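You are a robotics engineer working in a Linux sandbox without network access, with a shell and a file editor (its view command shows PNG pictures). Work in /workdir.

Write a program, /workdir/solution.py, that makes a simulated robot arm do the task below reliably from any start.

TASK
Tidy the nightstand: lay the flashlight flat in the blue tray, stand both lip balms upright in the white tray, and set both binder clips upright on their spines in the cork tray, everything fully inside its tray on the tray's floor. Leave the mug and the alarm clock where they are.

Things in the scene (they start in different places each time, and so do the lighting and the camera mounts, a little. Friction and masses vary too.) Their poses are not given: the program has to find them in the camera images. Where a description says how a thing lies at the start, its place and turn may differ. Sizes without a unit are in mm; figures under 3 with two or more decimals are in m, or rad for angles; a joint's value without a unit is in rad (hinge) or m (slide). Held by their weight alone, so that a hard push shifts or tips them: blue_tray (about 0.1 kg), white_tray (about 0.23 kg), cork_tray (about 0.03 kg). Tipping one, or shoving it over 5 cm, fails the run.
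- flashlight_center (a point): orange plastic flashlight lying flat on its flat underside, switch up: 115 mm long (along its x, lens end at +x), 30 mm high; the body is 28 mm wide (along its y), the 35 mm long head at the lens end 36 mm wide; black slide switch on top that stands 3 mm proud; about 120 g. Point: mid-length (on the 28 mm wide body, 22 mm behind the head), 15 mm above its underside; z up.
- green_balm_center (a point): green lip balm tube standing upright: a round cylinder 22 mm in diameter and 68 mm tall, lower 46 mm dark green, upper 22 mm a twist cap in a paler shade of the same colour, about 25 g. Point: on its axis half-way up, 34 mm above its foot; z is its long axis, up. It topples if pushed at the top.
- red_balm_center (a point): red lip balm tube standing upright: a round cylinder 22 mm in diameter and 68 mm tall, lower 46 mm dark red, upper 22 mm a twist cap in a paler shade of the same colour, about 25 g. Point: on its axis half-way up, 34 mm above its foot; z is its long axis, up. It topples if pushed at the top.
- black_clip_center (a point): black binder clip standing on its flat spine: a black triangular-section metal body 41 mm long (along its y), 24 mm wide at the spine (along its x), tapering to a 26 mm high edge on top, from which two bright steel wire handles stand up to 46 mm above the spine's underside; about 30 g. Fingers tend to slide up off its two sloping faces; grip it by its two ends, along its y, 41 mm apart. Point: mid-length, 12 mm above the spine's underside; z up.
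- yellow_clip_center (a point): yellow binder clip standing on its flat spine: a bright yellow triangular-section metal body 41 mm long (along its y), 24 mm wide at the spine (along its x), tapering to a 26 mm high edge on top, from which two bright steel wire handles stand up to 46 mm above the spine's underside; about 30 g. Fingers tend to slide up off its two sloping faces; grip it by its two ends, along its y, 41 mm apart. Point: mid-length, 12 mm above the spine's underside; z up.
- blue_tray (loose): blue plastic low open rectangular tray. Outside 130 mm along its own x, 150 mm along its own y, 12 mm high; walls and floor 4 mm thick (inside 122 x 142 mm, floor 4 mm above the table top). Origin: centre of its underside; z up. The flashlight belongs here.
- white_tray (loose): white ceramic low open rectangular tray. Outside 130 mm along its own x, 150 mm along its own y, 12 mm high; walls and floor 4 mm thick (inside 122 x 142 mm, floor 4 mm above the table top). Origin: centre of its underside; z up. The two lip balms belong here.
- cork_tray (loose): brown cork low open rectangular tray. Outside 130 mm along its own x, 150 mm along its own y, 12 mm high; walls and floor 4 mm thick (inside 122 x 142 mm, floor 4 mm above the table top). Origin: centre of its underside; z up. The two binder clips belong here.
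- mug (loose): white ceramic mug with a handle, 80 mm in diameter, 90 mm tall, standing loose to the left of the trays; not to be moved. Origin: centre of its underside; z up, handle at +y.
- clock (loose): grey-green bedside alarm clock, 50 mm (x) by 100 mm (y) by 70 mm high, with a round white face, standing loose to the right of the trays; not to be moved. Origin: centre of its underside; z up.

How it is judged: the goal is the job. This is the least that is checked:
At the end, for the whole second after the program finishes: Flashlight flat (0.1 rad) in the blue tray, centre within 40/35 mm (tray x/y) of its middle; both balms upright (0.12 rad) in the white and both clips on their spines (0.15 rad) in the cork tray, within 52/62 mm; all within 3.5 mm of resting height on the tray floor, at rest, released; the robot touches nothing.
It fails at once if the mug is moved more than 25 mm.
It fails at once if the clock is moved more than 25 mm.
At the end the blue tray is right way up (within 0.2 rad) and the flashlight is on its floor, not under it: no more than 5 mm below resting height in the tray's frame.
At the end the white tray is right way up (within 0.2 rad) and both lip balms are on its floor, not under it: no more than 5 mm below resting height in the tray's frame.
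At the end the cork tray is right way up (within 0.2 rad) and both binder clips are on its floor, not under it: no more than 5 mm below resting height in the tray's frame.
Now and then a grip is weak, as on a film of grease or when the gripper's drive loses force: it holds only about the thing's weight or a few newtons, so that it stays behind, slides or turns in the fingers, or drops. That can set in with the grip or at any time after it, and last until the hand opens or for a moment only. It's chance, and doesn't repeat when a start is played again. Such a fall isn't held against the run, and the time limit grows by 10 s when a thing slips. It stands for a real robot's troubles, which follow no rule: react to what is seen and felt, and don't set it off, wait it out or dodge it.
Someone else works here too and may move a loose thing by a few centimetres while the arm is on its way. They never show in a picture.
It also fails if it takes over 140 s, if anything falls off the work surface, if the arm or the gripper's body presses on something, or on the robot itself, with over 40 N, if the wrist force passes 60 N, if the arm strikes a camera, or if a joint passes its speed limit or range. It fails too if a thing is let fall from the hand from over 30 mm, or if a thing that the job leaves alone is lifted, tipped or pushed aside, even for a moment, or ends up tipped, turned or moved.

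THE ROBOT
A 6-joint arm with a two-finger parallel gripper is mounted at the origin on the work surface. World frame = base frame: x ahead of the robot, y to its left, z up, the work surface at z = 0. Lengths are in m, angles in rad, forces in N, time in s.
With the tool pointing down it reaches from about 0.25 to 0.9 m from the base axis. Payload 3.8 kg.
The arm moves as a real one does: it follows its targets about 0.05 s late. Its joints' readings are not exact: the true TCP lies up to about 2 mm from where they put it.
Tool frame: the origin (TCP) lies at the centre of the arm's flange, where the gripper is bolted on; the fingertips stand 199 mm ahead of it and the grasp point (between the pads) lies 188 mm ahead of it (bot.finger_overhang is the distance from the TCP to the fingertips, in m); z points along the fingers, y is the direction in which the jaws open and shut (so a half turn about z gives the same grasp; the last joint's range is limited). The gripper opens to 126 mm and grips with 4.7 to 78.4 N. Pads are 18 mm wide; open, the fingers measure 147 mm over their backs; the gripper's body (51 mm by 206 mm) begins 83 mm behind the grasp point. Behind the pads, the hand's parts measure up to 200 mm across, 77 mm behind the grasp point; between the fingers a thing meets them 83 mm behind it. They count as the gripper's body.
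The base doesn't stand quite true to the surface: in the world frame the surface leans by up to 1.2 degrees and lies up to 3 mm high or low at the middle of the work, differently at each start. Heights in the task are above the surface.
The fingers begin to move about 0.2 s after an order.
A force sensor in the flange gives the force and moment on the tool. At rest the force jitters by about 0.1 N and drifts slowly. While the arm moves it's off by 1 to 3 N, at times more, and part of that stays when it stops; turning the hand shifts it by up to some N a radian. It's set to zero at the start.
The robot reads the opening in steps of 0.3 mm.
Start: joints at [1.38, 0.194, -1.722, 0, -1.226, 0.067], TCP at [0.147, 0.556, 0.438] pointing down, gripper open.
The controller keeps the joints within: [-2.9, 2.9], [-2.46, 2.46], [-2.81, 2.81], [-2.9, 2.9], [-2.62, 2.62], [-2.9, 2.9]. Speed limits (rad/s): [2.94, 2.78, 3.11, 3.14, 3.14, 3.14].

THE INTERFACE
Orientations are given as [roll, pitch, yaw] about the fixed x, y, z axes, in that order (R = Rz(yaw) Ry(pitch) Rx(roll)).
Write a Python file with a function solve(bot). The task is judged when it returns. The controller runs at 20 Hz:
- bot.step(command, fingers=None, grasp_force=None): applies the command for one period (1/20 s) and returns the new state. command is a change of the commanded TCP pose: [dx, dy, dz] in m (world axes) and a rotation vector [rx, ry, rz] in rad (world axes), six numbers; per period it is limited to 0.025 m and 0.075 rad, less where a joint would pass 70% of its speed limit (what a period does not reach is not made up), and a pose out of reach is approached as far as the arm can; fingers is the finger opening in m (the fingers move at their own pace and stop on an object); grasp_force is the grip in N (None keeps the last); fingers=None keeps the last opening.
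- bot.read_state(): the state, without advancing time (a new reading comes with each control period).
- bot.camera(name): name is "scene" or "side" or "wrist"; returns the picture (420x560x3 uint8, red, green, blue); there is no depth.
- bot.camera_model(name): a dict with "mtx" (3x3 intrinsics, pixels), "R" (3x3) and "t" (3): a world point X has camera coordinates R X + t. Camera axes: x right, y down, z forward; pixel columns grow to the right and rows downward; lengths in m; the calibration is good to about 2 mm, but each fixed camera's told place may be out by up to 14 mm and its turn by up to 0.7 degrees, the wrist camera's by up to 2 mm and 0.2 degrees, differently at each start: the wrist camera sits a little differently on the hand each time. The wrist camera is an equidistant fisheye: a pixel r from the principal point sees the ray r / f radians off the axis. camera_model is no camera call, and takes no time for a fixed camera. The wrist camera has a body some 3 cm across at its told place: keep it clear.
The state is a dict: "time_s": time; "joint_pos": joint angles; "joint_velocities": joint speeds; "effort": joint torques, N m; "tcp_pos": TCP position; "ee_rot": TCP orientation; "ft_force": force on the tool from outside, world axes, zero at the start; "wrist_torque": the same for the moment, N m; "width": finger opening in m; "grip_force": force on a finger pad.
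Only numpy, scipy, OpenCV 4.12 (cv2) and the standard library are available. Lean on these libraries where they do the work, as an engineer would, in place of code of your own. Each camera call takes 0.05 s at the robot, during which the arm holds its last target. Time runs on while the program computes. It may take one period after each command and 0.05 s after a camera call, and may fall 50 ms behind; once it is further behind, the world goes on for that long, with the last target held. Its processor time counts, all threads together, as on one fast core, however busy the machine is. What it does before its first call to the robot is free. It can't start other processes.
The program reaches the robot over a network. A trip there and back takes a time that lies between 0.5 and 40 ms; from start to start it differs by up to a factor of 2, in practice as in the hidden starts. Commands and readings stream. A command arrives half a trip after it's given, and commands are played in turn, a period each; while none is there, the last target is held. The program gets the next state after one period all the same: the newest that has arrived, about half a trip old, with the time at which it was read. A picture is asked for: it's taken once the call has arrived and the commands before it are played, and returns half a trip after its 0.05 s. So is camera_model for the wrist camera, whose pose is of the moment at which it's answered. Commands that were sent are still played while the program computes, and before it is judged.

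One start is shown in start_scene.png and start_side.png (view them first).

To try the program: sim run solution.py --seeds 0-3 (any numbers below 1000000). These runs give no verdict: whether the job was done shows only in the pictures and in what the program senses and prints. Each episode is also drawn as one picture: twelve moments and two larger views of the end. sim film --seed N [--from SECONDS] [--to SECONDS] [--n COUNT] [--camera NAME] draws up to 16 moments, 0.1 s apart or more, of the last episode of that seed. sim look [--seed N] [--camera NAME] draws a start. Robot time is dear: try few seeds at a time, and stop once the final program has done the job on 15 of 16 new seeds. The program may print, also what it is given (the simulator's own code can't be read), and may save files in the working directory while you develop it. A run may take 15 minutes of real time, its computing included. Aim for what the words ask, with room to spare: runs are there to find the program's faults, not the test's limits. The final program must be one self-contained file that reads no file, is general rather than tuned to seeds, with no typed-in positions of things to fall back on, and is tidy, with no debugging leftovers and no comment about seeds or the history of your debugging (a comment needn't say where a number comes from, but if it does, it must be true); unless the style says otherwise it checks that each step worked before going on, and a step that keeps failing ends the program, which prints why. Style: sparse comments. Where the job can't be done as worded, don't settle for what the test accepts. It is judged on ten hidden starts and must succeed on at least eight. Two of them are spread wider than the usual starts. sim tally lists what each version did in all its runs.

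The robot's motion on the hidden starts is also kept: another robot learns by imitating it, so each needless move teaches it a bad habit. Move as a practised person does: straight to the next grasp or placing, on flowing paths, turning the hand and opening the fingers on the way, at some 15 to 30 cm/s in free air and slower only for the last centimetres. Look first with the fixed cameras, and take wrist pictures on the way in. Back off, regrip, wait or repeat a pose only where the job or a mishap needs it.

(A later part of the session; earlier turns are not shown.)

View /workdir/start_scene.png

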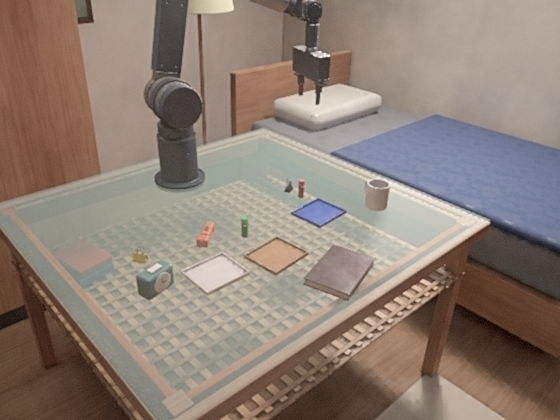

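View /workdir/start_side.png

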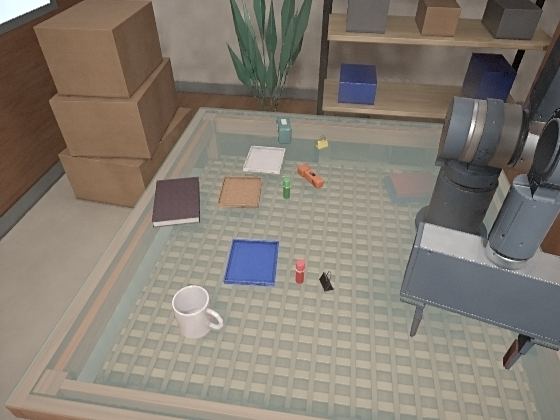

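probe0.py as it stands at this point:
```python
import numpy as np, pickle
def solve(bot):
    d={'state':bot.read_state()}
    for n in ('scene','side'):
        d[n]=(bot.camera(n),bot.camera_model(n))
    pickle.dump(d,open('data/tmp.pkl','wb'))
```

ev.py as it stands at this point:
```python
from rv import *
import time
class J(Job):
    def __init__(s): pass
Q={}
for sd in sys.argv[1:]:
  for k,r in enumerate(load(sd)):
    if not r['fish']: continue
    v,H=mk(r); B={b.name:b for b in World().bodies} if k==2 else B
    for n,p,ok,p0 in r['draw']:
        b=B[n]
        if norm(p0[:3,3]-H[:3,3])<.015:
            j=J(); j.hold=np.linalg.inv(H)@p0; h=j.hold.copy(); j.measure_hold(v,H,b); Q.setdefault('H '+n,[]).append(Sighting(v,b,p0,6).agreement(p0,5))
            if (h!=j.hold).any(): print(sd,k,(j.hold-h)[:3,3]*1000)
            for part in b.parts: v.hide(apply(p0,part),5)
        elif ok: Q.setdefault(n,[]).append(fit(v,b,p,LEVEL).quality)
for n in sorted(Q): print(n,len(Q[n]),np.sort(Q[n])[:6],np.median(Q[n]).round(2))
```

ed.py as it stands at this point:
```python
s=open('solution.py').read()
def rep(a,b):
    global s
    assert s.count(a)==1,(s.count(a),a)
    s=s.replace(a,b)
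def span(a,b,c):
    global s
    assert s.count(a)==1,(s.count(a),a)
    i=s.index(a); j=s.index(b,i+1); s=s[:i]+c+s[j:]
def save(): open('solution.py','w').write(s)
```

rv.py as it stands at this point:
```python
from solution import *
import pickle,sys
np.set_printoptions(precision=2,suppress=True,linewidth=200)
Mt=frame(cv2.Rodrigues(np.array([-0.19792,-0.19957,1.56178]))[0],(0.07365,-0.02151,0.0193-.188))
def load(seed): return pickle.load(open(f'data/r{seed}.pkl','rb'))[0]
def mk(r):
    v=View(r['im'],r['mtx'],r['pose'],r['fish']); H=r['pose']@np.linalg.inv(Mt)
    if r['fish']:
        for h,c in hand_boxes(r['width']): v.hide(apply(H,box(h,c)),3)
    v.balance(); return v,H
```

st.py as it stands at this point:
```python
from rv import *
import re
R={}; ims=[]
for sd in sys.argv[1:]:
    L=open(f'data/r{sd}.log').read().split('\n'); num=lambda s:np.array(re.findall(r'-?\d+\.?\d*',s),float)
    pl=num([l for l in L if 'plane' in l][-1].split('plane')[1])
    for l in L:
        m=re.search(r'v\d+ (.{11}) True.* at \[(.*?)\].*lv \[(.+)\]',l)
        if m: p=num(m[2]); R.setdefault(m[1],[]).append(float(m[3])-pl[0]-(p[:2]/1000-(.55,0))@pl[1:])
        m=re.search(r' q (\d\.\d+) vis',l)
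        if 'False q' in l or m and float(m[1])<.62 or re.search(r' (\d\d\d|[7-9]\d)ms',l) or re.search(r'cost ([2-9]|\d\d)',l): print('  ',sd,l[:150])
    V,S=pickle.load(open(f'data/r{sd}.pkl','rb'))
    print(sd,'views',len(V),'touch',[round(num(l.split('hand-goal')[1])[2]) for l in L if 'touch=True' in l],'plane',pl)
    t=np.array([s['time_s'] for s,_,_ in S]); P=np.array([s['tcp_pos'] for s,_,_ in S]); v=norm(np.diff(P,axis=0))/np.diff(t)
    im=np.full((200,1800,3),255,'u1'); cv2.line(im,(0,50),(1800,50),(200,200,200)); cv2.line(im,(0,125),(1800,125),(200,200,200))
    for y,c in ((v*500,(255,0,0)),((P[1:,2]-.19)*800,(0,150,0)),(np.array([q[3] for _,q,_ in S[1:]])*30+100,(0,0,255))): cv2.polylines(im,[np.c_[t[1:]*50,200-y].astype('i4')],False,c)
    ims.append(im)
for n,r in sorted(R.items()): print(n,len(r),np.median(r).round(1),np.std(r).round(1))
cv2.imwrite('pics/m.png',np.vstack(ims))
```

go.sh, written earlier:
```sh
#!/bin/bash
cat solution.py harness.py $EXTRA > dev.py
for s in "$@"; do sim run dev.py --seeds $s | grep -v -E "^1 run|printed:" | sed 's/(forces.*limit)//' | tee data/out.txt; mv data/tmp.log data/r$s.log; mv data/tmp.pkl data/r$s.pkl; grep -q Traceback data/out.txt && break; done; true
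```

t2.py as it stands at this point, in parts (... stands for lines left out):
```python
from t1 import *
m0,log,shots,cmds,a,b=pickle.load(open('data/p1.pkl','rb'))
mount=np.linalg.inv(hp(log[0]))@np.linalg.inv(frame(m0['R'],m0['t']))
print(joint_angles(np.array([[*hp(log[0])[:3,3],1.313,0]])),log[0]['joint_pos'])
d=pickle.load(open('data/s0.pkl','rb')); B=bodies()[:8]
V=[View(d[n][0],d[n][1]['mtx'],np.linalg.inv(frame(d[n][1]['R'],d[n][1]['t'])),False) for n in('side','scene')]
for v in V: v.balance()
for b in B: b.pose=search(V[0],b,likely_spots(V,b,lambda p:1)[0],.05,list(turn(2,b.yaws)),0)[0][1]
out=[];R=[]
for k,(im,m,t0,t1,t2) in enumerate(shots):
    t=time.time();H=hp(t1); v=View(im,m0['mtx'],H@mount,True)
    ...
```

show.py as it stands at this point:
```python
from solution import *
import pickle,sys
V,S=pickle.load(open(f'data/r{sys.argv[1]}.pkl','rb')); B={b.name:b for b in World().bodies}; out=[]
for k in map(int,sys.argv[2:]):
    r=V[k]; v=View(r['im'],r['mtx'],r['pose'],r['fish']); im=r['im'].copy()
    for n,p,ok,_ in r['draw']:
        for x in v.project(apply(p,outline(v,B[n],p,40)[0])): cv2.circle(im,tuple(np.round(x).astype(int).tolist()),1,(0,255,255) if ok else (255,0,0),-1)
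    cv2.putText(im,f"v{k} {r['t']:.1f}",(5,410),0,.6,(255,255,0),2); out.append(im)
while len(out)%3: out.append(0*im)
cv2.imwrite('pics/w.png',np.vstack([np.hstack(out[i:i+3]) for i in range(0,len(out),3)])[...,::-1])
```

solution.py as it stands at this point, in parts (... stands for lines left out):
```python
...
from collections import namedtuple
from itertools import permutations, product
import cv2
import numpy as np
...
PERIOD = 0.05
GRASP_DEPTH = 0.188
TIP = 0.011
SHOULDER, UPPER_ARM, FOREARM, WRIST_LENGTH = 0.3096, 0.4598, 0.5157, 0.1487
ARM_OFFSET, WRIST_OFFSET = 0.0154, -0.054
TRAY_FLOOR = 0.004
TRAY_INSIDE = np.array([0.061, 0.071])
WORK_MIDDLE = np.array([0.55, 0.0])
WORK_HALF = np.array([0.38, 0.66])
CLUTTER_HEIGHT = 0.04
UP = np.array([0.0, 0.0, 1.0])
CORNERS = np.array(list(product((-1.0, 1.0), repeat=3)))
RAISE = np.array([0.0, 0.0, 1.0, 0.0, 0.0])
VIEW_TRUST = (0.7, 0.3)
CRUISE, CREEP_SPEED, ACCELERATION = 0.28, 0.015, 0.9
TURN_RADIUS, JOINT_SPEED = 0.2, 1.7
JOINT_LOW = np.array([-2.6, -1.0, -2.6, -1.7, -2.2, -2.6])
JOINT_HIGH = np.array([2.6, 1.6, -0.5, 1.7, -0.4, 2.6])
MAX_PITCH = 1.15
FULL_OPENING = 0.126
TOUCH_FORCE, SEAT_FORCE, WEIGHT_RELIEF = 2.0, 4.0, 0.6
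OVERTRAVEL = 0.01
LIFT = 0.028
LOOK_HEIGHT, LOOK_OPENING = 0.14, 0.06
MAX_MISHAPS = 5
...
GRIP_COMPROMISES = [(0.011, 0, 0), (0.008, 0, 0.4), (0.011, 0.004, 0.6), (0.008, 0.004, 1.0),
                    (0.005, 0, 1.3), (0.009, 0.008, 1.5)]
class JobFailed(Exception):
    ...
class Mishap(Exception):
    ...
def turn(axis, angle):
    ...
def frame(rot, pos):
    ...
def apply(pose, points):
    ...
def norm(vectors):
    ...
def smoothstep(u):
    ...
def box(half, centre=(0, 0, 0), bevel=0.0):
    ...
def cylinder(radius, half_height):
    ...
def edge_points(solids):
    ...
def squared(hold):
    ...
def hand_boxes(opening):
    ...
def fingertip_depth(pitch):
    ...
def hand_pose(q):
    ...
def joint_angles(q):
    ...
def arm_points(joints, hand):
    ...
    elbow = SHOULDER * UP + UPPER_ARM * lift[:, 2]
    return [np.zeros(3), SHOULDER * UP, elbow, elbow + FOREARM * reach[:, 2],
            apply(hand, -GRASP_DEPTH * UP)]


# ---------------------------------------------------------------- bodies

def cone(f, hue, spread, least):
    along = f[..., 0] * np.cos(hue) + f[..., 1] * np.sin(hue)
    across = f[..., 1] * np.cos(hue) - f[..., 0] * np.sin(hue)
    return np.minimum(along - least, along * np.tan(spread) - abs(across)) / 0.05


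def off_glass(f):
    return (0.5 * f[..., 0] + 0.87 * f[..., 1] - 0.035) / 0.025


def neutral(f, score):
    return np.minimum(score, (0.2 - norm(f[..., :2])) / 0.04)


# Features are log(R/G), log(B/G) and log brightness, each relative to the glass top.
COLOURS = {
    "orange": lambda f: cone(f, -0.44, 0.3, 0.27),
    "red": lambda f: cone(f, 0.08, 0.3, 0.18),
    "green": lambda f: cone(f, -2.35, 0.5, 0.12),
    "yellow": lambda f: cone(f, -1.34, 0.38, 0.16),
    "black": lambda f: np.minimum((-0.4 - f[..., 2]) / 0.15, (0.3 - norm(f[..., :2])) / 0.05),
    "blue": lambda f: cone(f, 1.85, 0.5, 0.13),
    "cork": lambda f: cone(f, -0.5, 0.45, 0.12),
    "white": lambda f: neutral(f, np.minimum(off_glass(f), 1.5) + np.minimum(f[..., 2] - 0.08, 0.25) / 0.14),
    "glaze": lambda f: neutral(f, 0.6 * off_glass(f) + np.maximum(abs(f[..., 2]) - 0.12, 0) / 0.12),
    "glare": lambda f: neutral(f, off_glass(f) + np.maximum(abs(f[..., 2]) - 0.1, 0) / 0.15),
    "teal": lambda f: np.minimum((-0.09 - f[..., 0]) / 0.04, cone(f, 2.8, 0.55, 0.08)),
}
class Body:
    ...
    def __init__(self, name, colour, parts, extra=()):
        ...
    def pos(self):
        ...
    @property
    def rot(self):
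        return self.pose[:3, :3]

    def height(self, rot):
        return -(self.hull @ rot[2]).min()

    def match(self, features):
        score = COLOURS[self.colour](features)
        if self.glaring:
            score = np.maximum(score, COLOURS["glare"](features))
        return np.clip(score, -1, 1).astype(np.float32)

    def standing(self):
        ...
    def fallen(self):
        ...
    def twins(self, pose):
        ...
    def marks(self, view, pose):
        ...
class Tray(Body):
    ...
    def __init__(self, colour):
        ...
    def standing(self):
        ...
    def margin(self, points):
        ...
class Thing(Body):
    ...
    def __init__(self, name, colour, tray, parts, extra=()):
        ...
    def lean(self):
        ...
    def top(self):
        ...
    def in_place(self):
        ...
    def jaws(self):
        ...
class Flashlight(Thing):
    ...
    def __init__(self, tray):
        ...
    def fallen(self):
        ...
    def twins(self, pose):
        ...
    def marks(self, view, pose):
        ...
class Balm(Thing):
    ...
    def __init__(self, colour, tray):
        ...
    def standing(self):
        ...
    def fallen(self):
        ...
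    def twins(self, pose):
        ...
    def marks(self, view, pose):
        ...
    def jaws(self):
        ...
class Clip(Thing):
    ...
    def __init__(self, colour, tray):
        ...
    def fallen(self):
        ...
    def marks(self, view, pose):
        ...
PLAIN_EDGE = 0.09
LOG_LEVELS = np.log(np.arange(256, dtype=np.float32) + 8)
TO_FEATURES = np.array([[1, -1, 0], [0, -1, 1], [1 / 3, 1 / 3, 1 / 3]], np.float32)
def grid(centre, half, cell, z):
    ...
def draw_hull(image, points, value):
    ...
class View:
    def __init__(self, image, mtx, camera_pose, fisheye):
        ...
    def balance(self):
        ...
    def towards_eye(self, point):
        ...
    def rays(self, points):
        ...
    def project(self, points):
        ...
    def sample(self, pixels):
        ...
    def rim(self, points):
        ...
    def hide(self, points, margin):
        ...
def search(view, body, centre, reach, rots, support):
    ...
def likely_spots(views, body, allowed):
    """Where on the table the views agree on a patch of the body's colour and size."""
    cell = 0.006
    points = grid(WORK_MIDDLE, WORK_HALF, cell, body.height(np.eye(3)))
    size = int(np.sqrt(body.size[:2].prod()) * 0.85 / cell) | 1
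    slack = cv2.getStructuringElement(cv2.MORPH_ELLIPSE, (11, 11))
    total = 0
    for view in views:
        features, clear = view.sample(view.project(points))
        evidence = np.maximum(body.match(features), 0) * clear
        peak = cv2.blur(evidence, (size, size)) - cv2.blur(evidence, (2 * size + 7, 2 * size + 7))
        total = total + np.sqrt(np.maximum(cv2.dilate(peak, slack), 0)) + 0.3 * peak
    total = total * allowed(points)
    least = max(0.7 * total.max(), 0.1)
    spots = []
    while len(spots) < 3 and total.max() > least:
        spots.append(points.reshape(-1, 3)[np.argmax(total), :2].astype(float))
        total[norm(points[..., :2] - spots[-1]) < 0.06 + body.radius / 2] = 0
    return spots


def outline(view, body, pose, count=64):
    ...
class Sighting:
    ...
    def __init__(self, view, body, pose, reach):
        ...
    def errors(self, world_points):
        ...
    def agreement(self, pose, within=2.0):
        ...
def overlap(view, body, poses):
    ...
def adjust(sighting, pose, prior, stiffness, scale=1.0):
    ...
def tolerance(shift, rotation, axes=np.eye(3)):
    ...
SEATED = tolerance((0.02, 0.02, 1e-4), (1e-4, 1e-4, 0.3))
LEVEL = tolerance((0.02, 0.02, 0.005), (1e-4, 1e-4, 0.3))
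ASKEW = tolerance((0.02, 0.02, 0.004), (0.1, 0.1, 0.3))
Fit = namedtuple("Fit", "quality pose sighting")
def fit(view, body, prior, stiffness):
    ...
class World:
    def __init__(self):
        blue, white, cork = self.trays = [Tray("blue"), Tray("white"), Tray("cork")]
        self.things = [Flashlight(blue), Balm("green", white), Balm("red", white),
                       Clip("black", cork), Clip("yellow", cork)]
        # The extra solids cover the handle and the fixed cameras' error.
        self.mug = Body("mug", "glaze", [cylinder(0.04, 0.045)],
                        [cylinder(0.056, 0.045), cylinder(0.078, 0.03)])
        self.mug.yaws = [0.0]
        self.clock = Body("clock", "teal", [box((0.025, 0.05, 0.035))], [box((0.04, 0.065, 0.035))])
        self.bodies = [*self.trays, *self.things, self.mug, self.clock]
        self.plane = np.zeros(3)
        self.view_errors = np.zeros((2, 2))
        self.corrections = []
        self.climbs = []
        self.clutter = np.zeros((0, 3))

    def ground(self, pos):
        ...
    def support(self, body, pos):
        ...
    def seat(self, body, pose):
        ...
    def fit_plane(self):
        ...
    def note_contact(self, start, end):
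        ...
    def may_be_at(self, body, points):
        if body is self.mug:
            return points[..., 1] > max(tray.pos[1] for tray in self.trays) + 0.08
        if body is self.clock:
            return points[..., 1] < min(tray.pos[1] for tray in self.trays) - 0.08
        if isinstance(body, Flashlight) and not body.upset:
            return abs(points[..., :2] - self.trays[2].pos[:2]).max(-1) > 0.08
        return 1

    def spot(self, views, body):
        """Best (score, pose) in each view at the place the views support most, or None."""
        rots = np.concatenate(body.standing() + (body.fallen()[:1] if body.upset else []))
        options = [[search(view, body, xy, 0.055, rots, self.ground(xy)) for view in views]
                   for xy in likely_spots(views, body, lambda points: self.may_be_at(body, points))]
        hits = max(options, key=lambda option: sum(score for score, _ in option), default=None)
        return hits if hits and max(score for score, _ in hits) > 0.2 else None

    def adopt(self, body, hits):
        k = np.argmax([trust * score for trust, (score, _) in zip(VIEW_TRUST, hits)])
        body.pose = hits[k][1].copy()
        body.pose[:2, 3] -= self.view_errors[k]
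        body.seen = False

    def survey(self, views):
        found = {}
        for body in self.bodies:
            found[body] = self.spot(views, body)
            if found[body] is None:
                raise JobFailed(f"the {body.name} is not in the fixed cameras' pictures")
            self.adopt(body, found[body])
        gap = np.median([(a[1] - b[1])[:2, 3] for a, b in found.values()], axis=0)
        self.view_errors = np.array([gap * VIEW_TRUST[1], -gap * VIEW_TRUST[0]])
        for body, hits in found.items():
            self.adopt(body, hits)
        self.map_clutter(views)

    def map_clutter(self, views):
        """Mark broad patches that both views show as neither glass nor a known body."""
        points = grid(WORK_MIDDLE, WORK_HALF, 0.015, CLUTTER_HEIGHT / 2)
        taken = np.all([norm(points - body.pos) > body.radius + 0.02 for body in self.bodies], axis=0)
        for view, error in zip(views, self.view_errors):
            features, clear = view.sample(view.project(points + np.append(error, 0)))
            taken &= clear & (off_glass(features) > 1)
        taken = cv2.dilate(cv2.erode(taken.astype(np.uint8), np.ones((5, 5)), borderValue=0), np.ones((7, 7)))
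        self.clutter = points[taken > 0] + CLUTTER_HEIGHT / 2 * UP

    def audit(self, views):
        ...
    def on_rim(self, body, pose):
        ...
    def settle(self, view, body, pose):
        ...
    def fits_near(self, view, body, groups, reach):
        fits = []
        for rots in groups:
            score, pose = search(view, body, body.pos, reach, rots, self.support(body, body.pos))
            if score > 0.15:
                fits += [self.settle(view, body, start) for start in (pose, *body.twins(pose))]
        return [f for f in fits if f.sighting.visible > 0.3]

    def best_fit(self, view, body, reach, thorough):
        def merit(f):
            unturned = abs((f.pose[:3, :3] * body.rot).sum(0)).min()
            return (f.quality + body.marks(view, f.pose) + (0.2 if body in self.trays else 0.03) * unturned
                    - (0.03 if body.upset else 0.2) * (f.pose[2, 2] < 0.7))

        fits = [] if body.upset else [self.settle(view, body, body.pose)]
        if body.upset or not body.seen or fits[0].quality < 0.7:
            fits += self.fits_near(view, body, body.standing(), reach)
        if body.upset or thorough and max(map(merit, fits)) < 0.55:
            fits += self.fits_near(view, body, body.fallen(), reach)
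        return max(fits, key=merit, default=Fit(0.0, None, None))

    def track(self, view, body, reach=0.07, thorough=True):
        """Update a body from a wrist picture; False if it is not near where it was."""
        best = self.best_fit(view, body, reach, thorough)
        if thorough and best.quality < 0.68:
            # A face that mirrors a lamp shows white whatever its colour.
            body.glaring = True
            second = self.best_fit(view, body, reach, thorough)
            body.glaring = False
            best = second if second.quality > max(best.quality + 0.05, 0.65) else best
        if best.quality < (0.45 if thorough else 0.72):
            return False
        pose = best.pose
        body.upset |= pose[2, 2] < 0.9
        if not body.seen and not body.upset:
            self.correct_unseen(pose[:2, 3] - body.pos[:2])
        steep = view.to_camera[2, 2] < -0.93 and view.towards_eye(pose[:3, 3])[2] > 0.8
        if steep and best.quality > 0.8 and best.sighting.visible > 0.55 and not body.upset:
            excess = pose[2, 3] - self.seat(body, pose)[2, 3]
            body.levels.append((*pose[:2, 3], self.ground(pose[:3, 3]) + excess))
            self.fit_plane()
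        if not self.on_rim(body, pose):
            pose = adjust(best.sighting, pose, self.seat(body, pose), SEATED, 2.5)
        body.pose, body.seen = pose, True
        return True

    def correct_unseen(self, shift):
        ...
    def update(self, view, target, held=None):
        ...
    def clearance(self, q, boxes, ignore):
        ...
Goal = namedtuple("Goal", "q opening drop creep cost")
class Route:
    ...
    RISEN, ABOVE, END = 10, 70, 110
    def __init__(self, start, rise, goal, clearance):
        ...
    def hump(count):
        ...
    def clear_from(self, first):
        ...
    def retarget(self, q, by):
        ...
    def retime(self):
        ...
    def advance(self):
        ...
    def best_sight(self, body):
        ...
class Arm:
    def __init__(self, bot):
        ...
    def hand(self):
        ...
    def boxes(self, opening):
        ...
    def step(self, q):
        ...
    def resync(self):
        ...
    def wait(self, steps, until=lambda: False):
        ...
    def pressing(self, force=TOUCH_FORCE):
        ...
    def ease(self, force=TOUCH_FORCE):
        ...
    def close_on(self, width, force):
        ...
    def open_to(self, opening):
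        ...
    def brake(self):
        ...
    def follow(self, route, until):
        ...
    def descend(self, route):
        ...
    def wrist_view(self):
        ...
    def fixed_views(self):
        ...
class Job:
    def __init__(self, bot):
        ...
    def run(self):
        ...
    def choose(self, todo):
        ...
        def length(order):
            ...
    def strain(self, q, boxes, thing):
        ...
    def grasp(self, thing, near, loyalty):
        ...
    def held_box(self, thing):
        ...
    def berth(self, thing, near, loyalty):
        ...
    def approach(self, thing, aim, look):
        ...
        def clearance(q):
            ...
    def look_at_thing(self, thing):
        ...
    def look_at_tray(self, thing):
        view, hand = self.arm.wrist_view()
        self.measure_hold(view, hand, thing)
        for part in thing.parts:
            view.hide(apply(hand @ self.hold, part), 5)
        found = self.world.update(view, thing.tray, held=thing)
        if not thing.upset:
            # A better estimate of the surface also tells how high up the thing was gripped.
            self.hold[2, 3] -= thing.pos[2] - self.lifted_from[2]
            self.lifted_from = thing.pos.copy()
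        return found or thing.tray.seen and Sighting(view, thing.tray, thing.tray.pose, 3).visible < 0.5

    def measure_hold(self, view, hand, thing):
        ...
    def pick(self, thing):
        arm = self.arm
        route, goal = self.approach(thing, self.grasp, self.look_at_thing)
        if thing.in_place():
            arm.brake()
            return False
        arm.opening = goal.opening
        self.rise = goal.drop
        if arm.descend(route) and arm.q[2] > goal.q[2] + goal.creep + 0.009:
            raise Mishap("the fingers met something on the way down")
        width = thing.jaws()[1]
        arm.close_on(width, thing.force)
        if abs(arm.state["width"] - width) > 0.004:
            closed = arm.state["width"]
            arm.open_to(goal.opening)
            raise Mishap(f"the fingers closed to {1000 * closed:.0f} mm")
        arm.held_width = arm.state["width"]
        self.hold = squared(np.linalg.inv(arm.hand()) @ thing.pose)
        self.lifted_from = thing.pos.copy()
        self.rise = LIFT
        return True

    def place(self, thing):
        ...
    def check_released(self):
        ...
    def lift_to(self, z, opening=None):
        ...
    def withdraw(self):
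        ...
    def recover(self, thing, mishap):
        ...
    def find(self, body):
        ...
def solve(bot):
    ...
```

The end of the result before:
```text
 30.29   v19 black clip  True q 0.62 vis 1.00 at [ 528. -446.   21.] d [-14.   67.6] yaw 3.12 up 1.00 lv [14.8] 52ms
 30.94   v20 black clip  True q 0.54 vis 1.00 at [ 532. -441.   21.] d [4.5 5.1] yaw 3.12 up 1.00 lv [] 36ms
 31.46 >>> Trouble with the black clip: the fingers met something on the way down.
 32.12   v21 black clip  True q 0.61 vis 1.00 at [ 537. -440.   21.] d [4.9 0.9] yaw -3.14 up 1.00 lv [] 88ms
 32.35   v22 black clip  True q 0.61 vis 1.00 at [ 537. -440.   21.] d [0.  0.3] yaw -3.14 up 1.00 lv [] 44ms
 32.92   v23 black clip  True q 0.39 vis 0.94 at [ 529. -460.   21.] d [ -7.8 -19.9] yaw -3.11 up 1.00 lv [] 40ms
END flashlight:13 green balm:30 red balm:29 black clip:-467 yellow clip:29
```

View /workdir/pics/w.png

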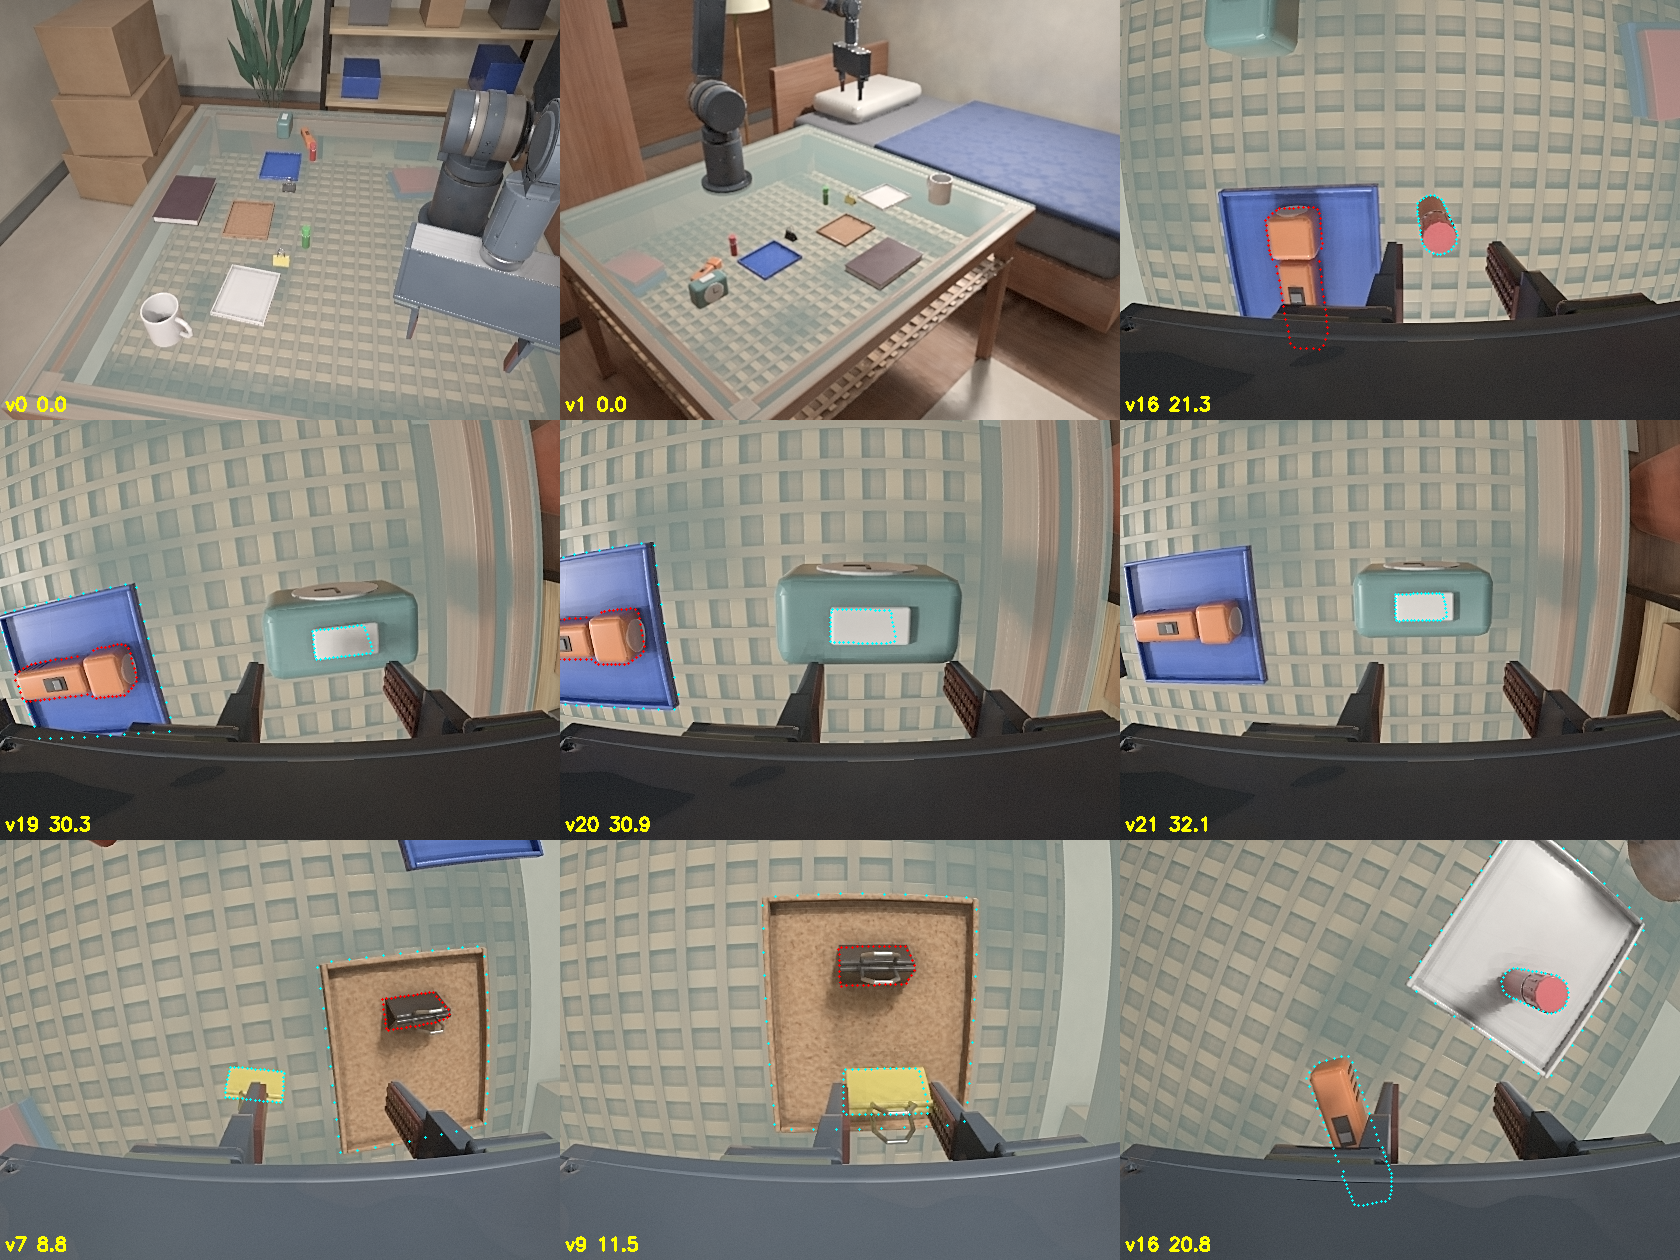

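```bash
cd /workdir; export OPENBLAS_NUM_THREADS=1; for s in $(seq 24 59); do sim run probe0.py --seeds $s >/dev/null; mv data/tmp.pkl data/s$s.pkl; done
python3 ev.py 5 6 7 8 10 13 14 19 22 | grep -E "black|flash"
python3 - <<'E'
from ed import *
rep('np.minimum((-0.4 - f[..., 2]) / 0.15, (0.3 - norm(f[..., :2])) / 0.05)','np.minimum((-0.3 - f[..., 2] - 3 * np.maximum(f[..., 0] - 0.08, 0)) / 0.15,\n                                  (0.3 - norm(f[..., :2])) / 0.05)')
rep('Clip("black", cork), Clip("yellow", cork)','Clip("yellow", cork), Clip("black", cork)')
rep("[*self.trays, *self.things, self.mug, self.clock]","[*self.trays, self.mug, self.clock, *self.things]")
span("        if isinstance(body, Flashlight) and not","    def spot(",'''        free = np.ones(points.shape[:-1], bool)
        for other in self.bodies if body in self.things else []:
            if other is not body and other.pose is not None and not (body.upset and other in self.trays):
                free &= ~other.covers(points)
        return free

''')
rep("    def match(self",'''    def covers(self, points):
        offsets = (points - self.pos) * (1, 1, 0) @ self.rot
        return (abs(offsets) < self.size / 2 + 0.003).all(-1)

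    def match(self''')
rep("            self.adopt(body, found[body])\n",'''            self.adopt(body, found[body])
            for view, (score, pose) in zip(views, found[body]):
                if body.colour in ("cork", "teal", "orange") and score > 0.1:
                    view.hide(apply(pose, np.vstack(body.parts)), 1)
''')
rep("least = max(0.7 * total.max(), 0.1)","least = max(0.6 * total.max(), 0.1)")
rep("        return [f for f in fits if f.sighting.visible > 0.3]\n",'''        return [f for f in fits if f.sighting.visible > (0.3 if body.upset or f.pose[2, 2] > 0.7 else 0.6)
                and not self.mug.covers(f.pose[:3, 3]) and not self.clock.covers(f.pose[:3, 3])]
''')
rep("            best = second if second.quality > max(best.quality + 0.05, 0.65) else best\n",'''            if second.quality > max(best.quality + 0.05, 0.65) and body.marks(view, second.pose) > -0.06:
                best = second
''')
save()
E
python3 ev.py 5 6 7 8 10 13 14 19 22| grep -E "black|flash"
cat > sv.py <<'E'
from rv import *
import time
class Bot:
    def __init__(s,d): s.d=d
    def read_state(s): return s.d['state']
    def camera(s,n): return s.d[n][0]
    def camera_model(s,n): return (s.d if n in s.d else D0)[n][1]
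D0=pickle.load(open('data/s0.pkl','rb')); rows=[]; T=[]
for sd in range(60):
    d=pickle.load(open(f'data/s{sd}.pkl','rb')); w=World(); hits={}; sp=w.spot
    w.spot=lambda v,b:hits.setdefault(b,sp(v,b))
    t=time.time(); V=Arm(Bot(d)).fixed_views(); w.survey(V); T.append(time.time()-t); row=[]
    for b in w.bodies:
        h=hits[b]; e=(h[0][1]-h[1][1])[:2,3]-(w.view_errors[0]-w.view_errors[1]); yw=[np.arctan2(x[1][1,0],x[1][0,0]) for x in h]
        if b in w.things+w.trays and(norm(e)>.035 or min(h[0][0],h[1][0])<.3) or b in w.trays and abs(b.pose[0,0])<.9 or h[0][0]<.35: print(sd,b.name,e*1000,np.array([h[0][0],h[1][0]]),np.array(yw))
        p=V[0].project(b.pos+np.append(w.view_errors[0],0)); k=int(2.6*b.radius*396/norm(b.pos-V[0].eye))+8
        row.append(cv2.resize(cv2.getRectSubPix(d['side'][0],(k,k),tuple(p)),(56,56)))
    rows.append(np.hstack(row)); c=w.clutter
    if len(c)<60 or c[:,0].min()<.7: print(sd,'clutter',len(c),c.min(0) if len(c) else 0)
print(np.max(T),np.mean(T))
cv2.imwrite('pics/w.png',np.hstack([np.pad(np.vstack(rows[i:i+20]),((0,0),(0,10),(0,0))) for i in (0,20,40)])[...,::-1])
E
python3 sv.py
```

View /workdir/pics/w.png

```text
H black clip 14 [0.67 0.68 0.69 0.72 0.73 0.73] 0.81
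H flashlight 17 [0.65 0.8  0.88 0.9  0.94 0.96] 0.98
black clip 43 [0.57 0.58 0.62 0.64 0.64 0.68] 0.94
flashlight 49 [0.65 0.67 0.67 0.73 0.73 0.74] 0.94
H black clip 14 [0.71 0.72 0.72 0.73 0.77 0.82] 0.84
H flashlight 17 [0.65 0.8  0.88 0.9  0.94 0.96] 0.98
black clip 43 [0.62 0.7  0.72 0.73 0.75 0.78] 0.95
flashlight 49 [0.65 0.67 0.67 0.73 0.73 0.74] 0.94
0 yellow clip [ 18. -39.] [0.79 0.47] [2.36 0.26]
3 blue tray [6.5 5. ] [0.67 0.9 ] [1.57 0.  ]
6 blue tray [0.  7.5] [0.79 0.1 ] [0. 0.]
6 flashlight [ 8.  -0.5] [0.7  0.21] [0.79 1.31]
11 blue tray [ 0. 10.] [0.67 0.86] [1.57 0.  ]
14 black clip [17. -6.] [0.82 0.13] [2.09 0.26]
20 blue tray [10.  3.] [0.68 0.91] [1.57 0.  ]
20 flashlight [ 15. -26.] [0.52 0.12] [1.83 1.83]
22 green balm [  9.  -14.5] [0.81 0.18] [0. 0.]
28 blue tray [ -2.5 -12. ] [0.68 0.92] [1.57 0.  ]
30 blue tray [6.5 1.5] [0.65 0.89] [ 1.57 -0.17]
31 blue tray [-5.5 13.5] [0.67 0.92] [1.75 0.17]
31 flashlight [ 17.5 -16.5] [0.65 0.21] [2.36 2.36]
34 green balm [-1.   2.5] [0.78 0.26] [0. 0.]
34 yellow clip [19.  -7.5] [0.79 0.13] [1.05 0.79]
34 clutter 0 0
35 clock [ 9.  12.5] [0.34 0.24] [0.   0.52]
35 red balm [-7.  52.5] [0.26 0.82] [0. 0.]
36 blue tray [-2. 12.] [0.68 0.85] [1.57 0.  ]
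37 yellow clip [-12.5  21.5] [0.77 0.28] [1.57 0.79]
37 clutter 0 0
40 clutter 0 0
41 blue tray [-1. 18.] [0.66 0.84] [1.57 0.  ]
41 flashlight [ 18. -34.] [0.72 0.59] [2.62 2.62]
43 blue tray [ -1.  -20.5] [0.66 0.87] [1.4 0. ]
45 flashlight [ 1.  -1.5] [0.59 0.26] [2.09 2.09]
45 yellow clip [ -1.  -11.5] [0.79 0.13] [0.79 0.79]
45 clutter 0 0
46 blue tray [ -4.5 -20. ] [0.67 0.92] [1.57 0.  ]
49 black clip [-32.5  21.5] [0.14 0.82] [0.26 1.31]
51 blue tray [  6. -22.] [0.68 0.89] [1.57 0.  ]
51 clutter 0 0
53 blue tray [  0.  -25.5] [0.68 0.82] [1.57 0.  ]
56 blue tray [  2.  -14.5] [0.67 0.88] [1.57 0.  ]
57 blue tray [6.5 6.5] [0.67 0.89] [1.57 0.  ]
59 flashlight [-23.5  48.5] [0.67 0.23] [1.83 2.36]
59 yellow clip [-4.5 20.5] [0.79 0.21] [0.79 0.52]
59 clutter 174 [ 0.7  -0.15  0.04]
0.5258235931396484 0.29009832938512164
```

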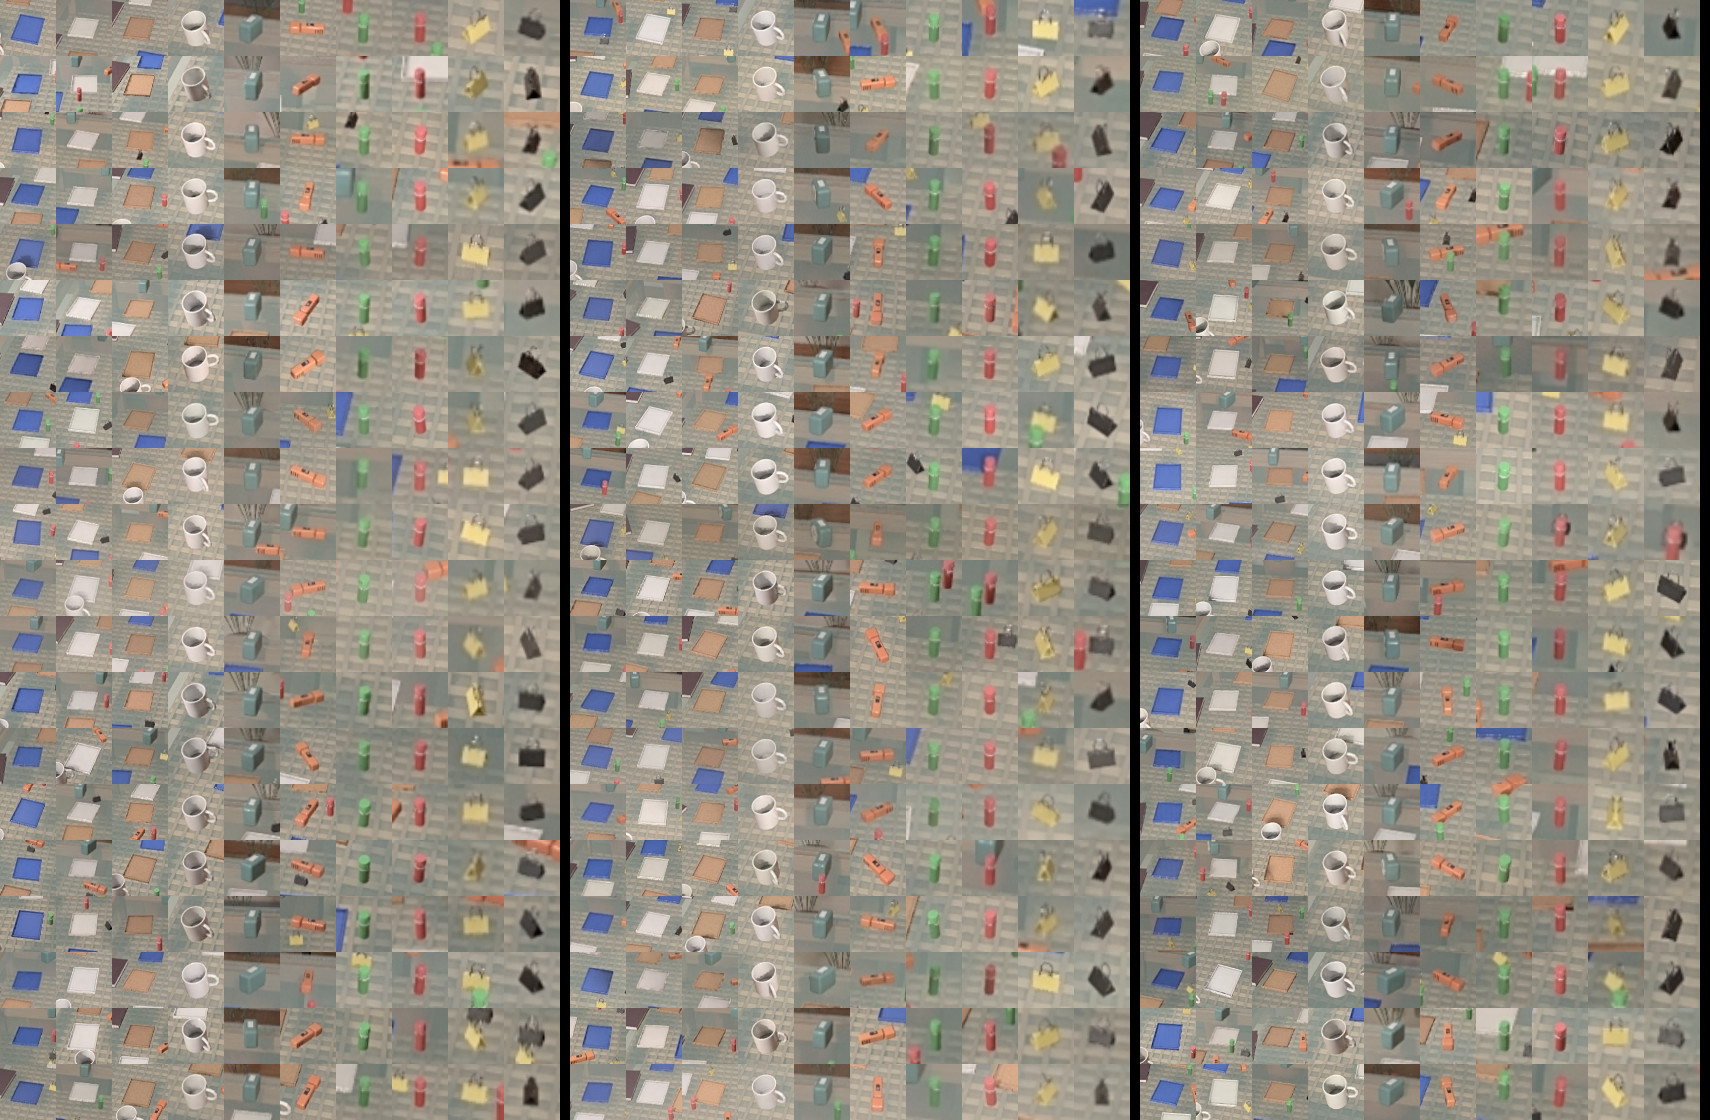

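```bash
cd /workdir; export OPENBLAS_NUM_THREADS=1; python3 - <<'E'
from ed import *
rep('''        body.pose = hits[k][1].copy()
        body.pose[:2, 3] -= self.view_errors[k]
''','''        clearest = max(hits, key=lambda hit: hit[0]) if body in self.trays else hits[k]
        body.pose = frame(clearest[1][:3, :3], hits[k][1][:3, 3] - np.append(self.view_errors[k], 0))
''')
rep("for score, _ in hits) > 0.2 else None","for score, _ in hits) > (0.25 if body in self.things else 0.1) else None")
rep(", borderValue=0)",")")
span("            unturned = abs(","        fits = [] if",'''            unturned = abs((f.pose[:3, :3] * body.rot).sum(0)).min()
            habit = 0.2 if body in self.trays and body.seen else 0.04
            doubt = (0.03 if body.upset else 0.2) * (f.pose[2, 2] < 0.7)
            return f.quality + body.marks(view, f.pose) + habit * unturned - doubt

''')
rep("        self.lifted_from = thing.pos.copy()\n        self.rise = LIFT","        self.lifted_from = thing.pos.copy()\n        self.rise = LIFT")
save()
E
python3 sv.py | grep -E "tray|clutter"; ./go.sh 20 35 41 49 30 58; python3 st.py 20 35 41 49 30 58
```

```text
6 blue tray [0.  7.5] [0.79 0.1 ] [0. 0.]
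13 white tray [  2. -11.] [0.71 0.77] [-0.17  1.57]
34 clutter 0 0
37 clutter 0 0
40 clutter 0 0
45 clutter 0 0
51 clutter 0 0
59 clutter 174 [ 0.7  -0.15  0.04]
seed 20: ran (32.52 s, 0.37 s of it while the program computed)
  peaks : {'wrist_N': 25.42, 'joint_speed': 0.29}; upsets: ['flashlight was moved 26 mm at 18.4 s']
     31.12 >>> Done: everything was seen in its tray.
    END flashlight:10 green balm:30 red balm:29 yellow clip:31 black clip:29
seed 20 drawn, picture: /workdir/pics/film_89_20.png
seed 35: ran (34.32 s, 0.48 s of it while the program computed)
  peaks : {'wrist_N': 17.42, 'joint_speed': 0.34}; upsets: ['flashlight was moved 22 mm at 1.0 s']
     32.90 >>> Done: everything was seen in its tray.
    END flashlight:13 green balm:29 red balm:28 yellow clip:24 black clip:20
seed 35 drawn, picture: /workdir/pics/film_90_35.png
seed 41: ran (33.23 s, 0.27 s of it while the program computed)
  peaks : {'wrist_N': 25.33, 'joint_speed': 0.35}; upsets: ['flashlight was moved 15 mm at 17.3 s']
     31.84 >>> Done: everything was seen in its tray.
    END flashlight:12 green balm:29 red balm:30 yellow clip:30 black clip:27
seed 41 drawn, picture: /workdir/pics/film_91_41.png
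seed 49: ran (33.6 s, 0.63 s of it while the program computed)
  peaks : {'wrist_N': 26.06, 'joint_speed': 0.39}; upsets: ['flashlight was moved 26 mm at 2.1 s']
     32.22 >>> Done: everything was seen in its tray.
    END flashlight:10 green balm:26 red balm:17 yellow clip:28 black clip:30
seed 49 drawn, picture: /workdir/pics/film_92_49.png
seed 30: ran (33.34 s, 0.33 s of it while the program computed)
  peaks : {'wrist_N': 24.07, 'joint_speed': 0.39}
     31.94 >>> Done: everything was seen in its tray.
    END flashlight:13 green balm:30 red balm:28 yellow clip:31 black clip:29
seed 30 drawn, picture: /workdir/pics/film_93_30.png
seed 58: ran (31.96 s, 0.41 s of it while the program computed)
  peaks : {'wrist_N': 30.85, 'joint_speed': 0.25}; upsets: ['flashlight was moved 17 mm at 4.5 s']
     30.54 >>> Done: everything was seen in its tray.
    END flashlight:13 green balm:20 red balm:24 yellow clip:28 black clip:30
seed 58 drawn, picture: /workdir/pics/film_94_58.png
20 views 24 touch [10, 11, 10, 10] plane [  3.08   8.11 -13.01]
   35   7.98   v6 flashlight  True q 0.59 vis 0.72 at [ 693. -141.   17.] d [2.1 1.3] yaw -1.43 up 1.00 lv [-9.2] 8ms
   35   8.85   v7 red balm    False q 0.23 vis 0.23 at [ 543. -289.   31.] d [0. 0.] yaw 3.14 up 1.00 lv [] 44ms
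   35  15.71   v13 flashlight  False q 0.44 vis 0.89 at [ 693. -141.   16.] d [0. 0.] yaw -1.43 up 1.00 lv [] 40ms
35 views 28 touch [9, 10, 10] plane [-0.93 -5.01  8.6 ]
   41  20.91   v15 white tray  False q 0.21 vis 0.61 at [ 489. -192.   13.] d [0. 0.] yaw -3.05 up 1.00 lv [] 24ms
41 views 24 touch [9, 8, 10, 10, 9] plane [  3.88   8.41 -20.08]
49 views 25 touch [7, 9, 11, 10, 10] plane [ 0.2  -3.9  14.86]
   30  12.97   v11 black clip  False q 0.50 vis 1.00 at [613. -84.  15.] d [0. 0.] yaw -1.62 up 1.00 lv [] 4ms
   30  13.48   v12 black clip  False q 0.48 vis 1.00 at [613. -84.  15.] d [0. 0.] yaw -1.62 up 1.00 lv [] 16ms
   30  22.82   v18 black clip  False q 0.69 vis 1.00 at [613. -84.  16.] d [0. 0.] yaw -1.62 up 1.00 lv [] 8ms
   30  25.72   v21 flashlight  False q 0.29 vis 1.00 at [ 591. -262.   21.] d [0. 0.] yaw 1.49 up 1.00 lv [] 32ms
30 views 27 touch [15, 10, 9, 11, 10] plane [-0.56 11.03 -9.49]
   58  25.27   v19 flashlight  False q 0.17 vis 0.76 at [566. 290.  19.] d [0. 0.] yaw -1.49 up 1.00 lv [] 44ms
58 views 25 touch [9, 9, 11, 10, 11] plane [ -3.83 -17.17  13.68]
black clip  29 -1.3 2.1
blue tray   22 1.2 1.2
cork tray   27 -0.2 2.6
flashlight  25 -1.1 2.7
green balm  25 -0.2 2.4
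red balm    25 0.4 1.8
white tray  32 0.3 1.4
yellow clip 37 1.2 1.5
```

```bash
cd /workdir; export OPENBLAS_NUM_THREADS=1; python3 - <<'E'
from rv import *
B={b.name:b for b in World().bodies}
o=[]
for sd,k,n in ((35,6,'flashlight'),(35,13,'flashlight'),(30,21,'flashlight'),(58,19,'flashlight')):
    r=load(sd)[k]; v,H=mk(r); f=v.features-v.glass; p=[d[1] for d in r['draw'] if d[0]==n][0]
    g=np.repeat(np.clip(128+B[n].match(f)*127,0,255).astype('u1')[...,None],3,2); g[v.clear==0,2]=128
    F=fit(v,B[n],p,LEVEL); print(F.quality,(F.pose-p)[:3,3]*1000,v.glass)
    for x in F.sighting.pixels: cv2.circle(g,tuple(np.round(x).astype(int).tolist()),0,(255,0,0))
    c=lambda a:cv2.resize(cv2.getRectSubPix(a,(210,210),tuple(v.project(p[:3,3]))),None,fx=2,fy=2)
    o.append(np.vstack([c(r['im']),c(g)]))
cv2.imwrite('pics/w.png',np.hstack(o)[...,::-1])
E
```

View /workdir/pics/w.png

```text
0.7927631578947368 [ 1.34 -0.55 -7.33] [-0.01 -0.08  5.08]
0.5190217391304348 [-1.24  1.75 -0.32] [-0.   -0.08  5.04]
0.6173469387755102 [-3.37  0.82 -0.81] [-0.   -0.1   5.05]
0.4407894736842105 [-1.72  2.05 -0.37] [-0.01 -0.09  5.11]
```

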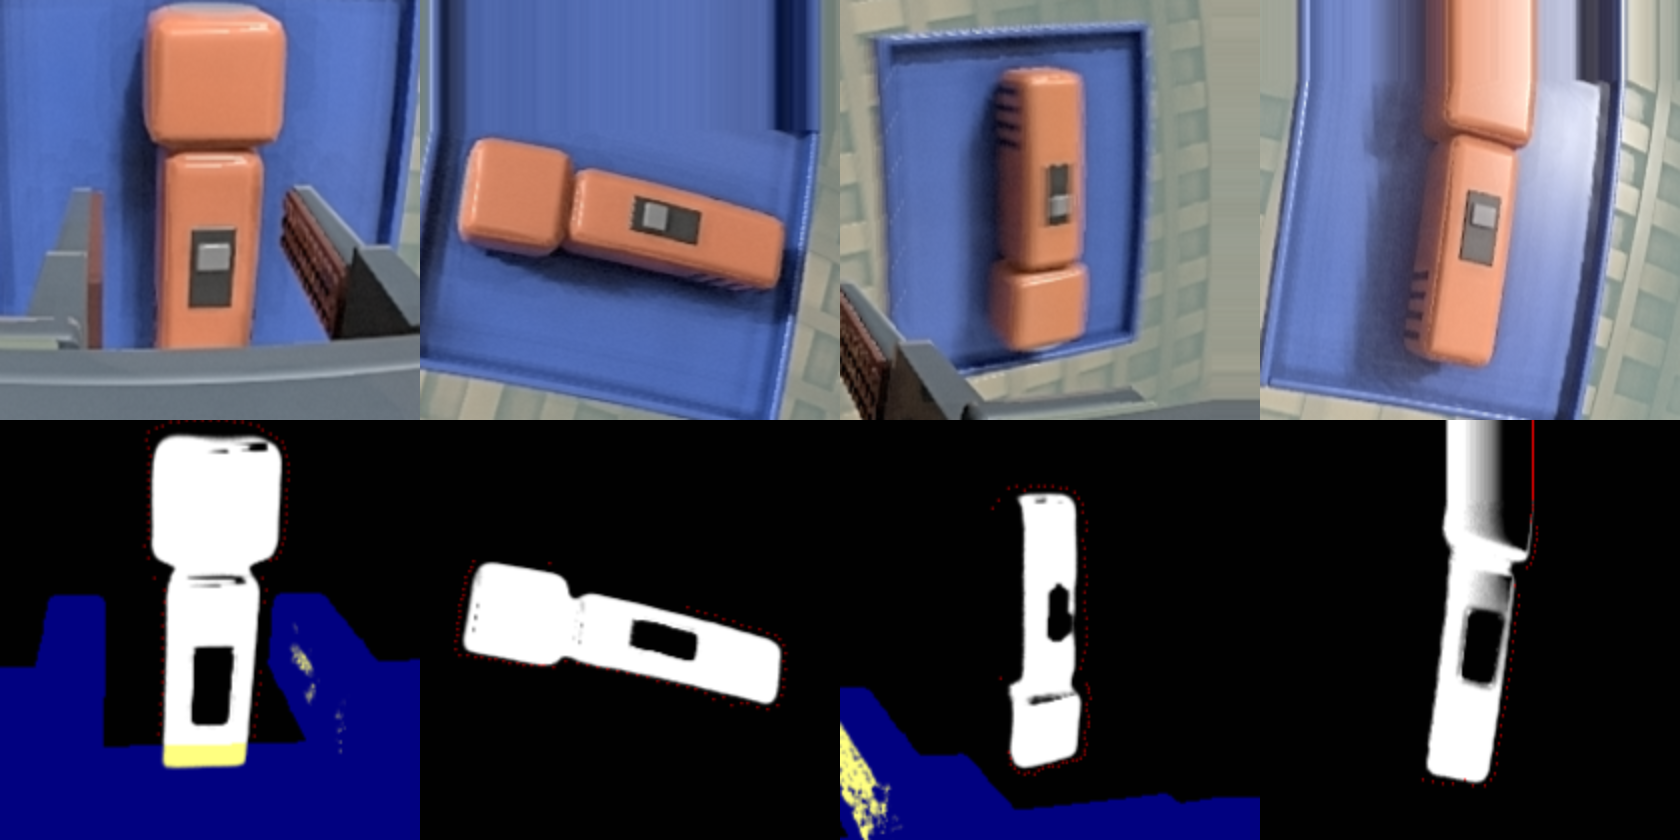

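```bash
cd /workdir; export OPENBLAS_NUM_THREADS=1; python3 - <<'E'
from ed import *
rep('    "orange": lambda f: cone(f, -0.44, 0.3, 0.27),','    "orange": orange,')
rep("# Features are log(R/G), log(B/G) and log brightness, each relative to the glass top.\nCOLOURS",'''def orange(f):
    # On a blue or cork floor, which its sides mirror, redness alone tells it from the floor.
    floor = np.quantile(f[::3, ::3, 0], 0.25)
    return (f[..., 0] - (floor + 0.44) / 2) / 0.06 if abs(floor) > 0.13 else cone(f, -0.44, 0.3, 0.27)


COLOURS''')
rep("def cone(f","# Features f are log(R/G), log(B/G) and log brightness, each relative to the glass top.\n# A colour's score is positive where it matches.\ndef cone(f")
save()
E
python3 ev.py 5 10 13 35 30 58 41 49| grep -E "black|flash|^[0-9]"
cat > drop.py <<'E'
_fol=Arm.follow; _dropped=set()
def _follow(self,route,until):
    key=round(self.held_width or 0,2)
    if self.held_width and key not in _dropped and until>_AT>route.at:
        _fol(self,route,_AT); _dropped.add(key); self.inj=5; self.injw=self.held_width+.003
    _fol(self,route,until)
Arm.follow=_follow
_st=Arm.step
def _step(self,q):
    if getattr(self,'inj',0)>0:
        self.inj-=1; self.opening=self.injw
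        try: _st(self,q)
        finally: self.opening=0.0
    else: _st(self,q)
Arm.step=_step
E
echo "_AT=22" > which.py; EXTRA="drop.py which.py" ./go.sh 4; echo "_AT=44" > which.py; EXTRA="drop.py which.py" ./go.sh 9
```

```text
H black clip 12 [0.72 0.84 0.86 0.9  0.9  0.93] 0.93
H flashlight 14 [0.69 0.8  0.88 0.9  0.92 0.94] 0.96
black clip 42 [0.7  0.71 0.75 0.79 0.81 0.84] 0.96
flashlight 41 [0.67 0.77 0.79 0.81 0.82 0.84] 0.93
seed 4: ran (53.91 s, 0.83 s of it while the program computed)
  peaks : {'wrist_N': 20.05, 'joint_speed': 0.54}
      4.47 >>> Trouble with the yellow clip: it slipped.
      9.90 >>> The yellow clip has shifted in the fingers.
     26.39 >>> Trouble with the green balm: it slipped.
     44.77 >>> Trouble with the flashlight: it slipped.
     52.43 >>> Done: everything was seen in its tray.
    END flashlight:11 green balm:26 red balm:29 yellow clip:23 black clip:21
seed 4 drawn, picture: /workdir/pics/film_95_4.png
seed 9: ran (89.29 s, 2.02 s of it while the program computed)
  peaks : {'wrist_N': 22.14, 'joint_speed': 0.54}; upsets: ['flashlight was moved 22 mm at 62.6 s']
      8.05 >>> Trouble with the yellow clip: it slipped.
     14.37 >>> The yellow clip has shifted in the fingers.
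     21.71 >>> Trouble with the green balm: it slipped.
     27.24 >>> Trouble with the green balm: the fingers closed to 17 mm.
     32.55 >>> Trouble with the green balm: the fingers closed to 17 mm.
     39.15 >>> Trouble with the green balm: the fingers closed to 16 mm.
     45.70 >>> Trouble with the green balm: the fingers closed to 17 mm.
     53.26 >>> The green balm has shifted in the fingers.
     67.28 >>> Trouble with the flashlight: it slipped.
     78.51 >>> The flashlight has shifted in the fingers.
     87.78 >>> Done: everything was seen in its tray.
    END flashlight:10 green balm:41 red balm:26 yellow clip:23 black clip:28
seed 9 drawn, picture: /workdir/pics/film_96_9.png
```

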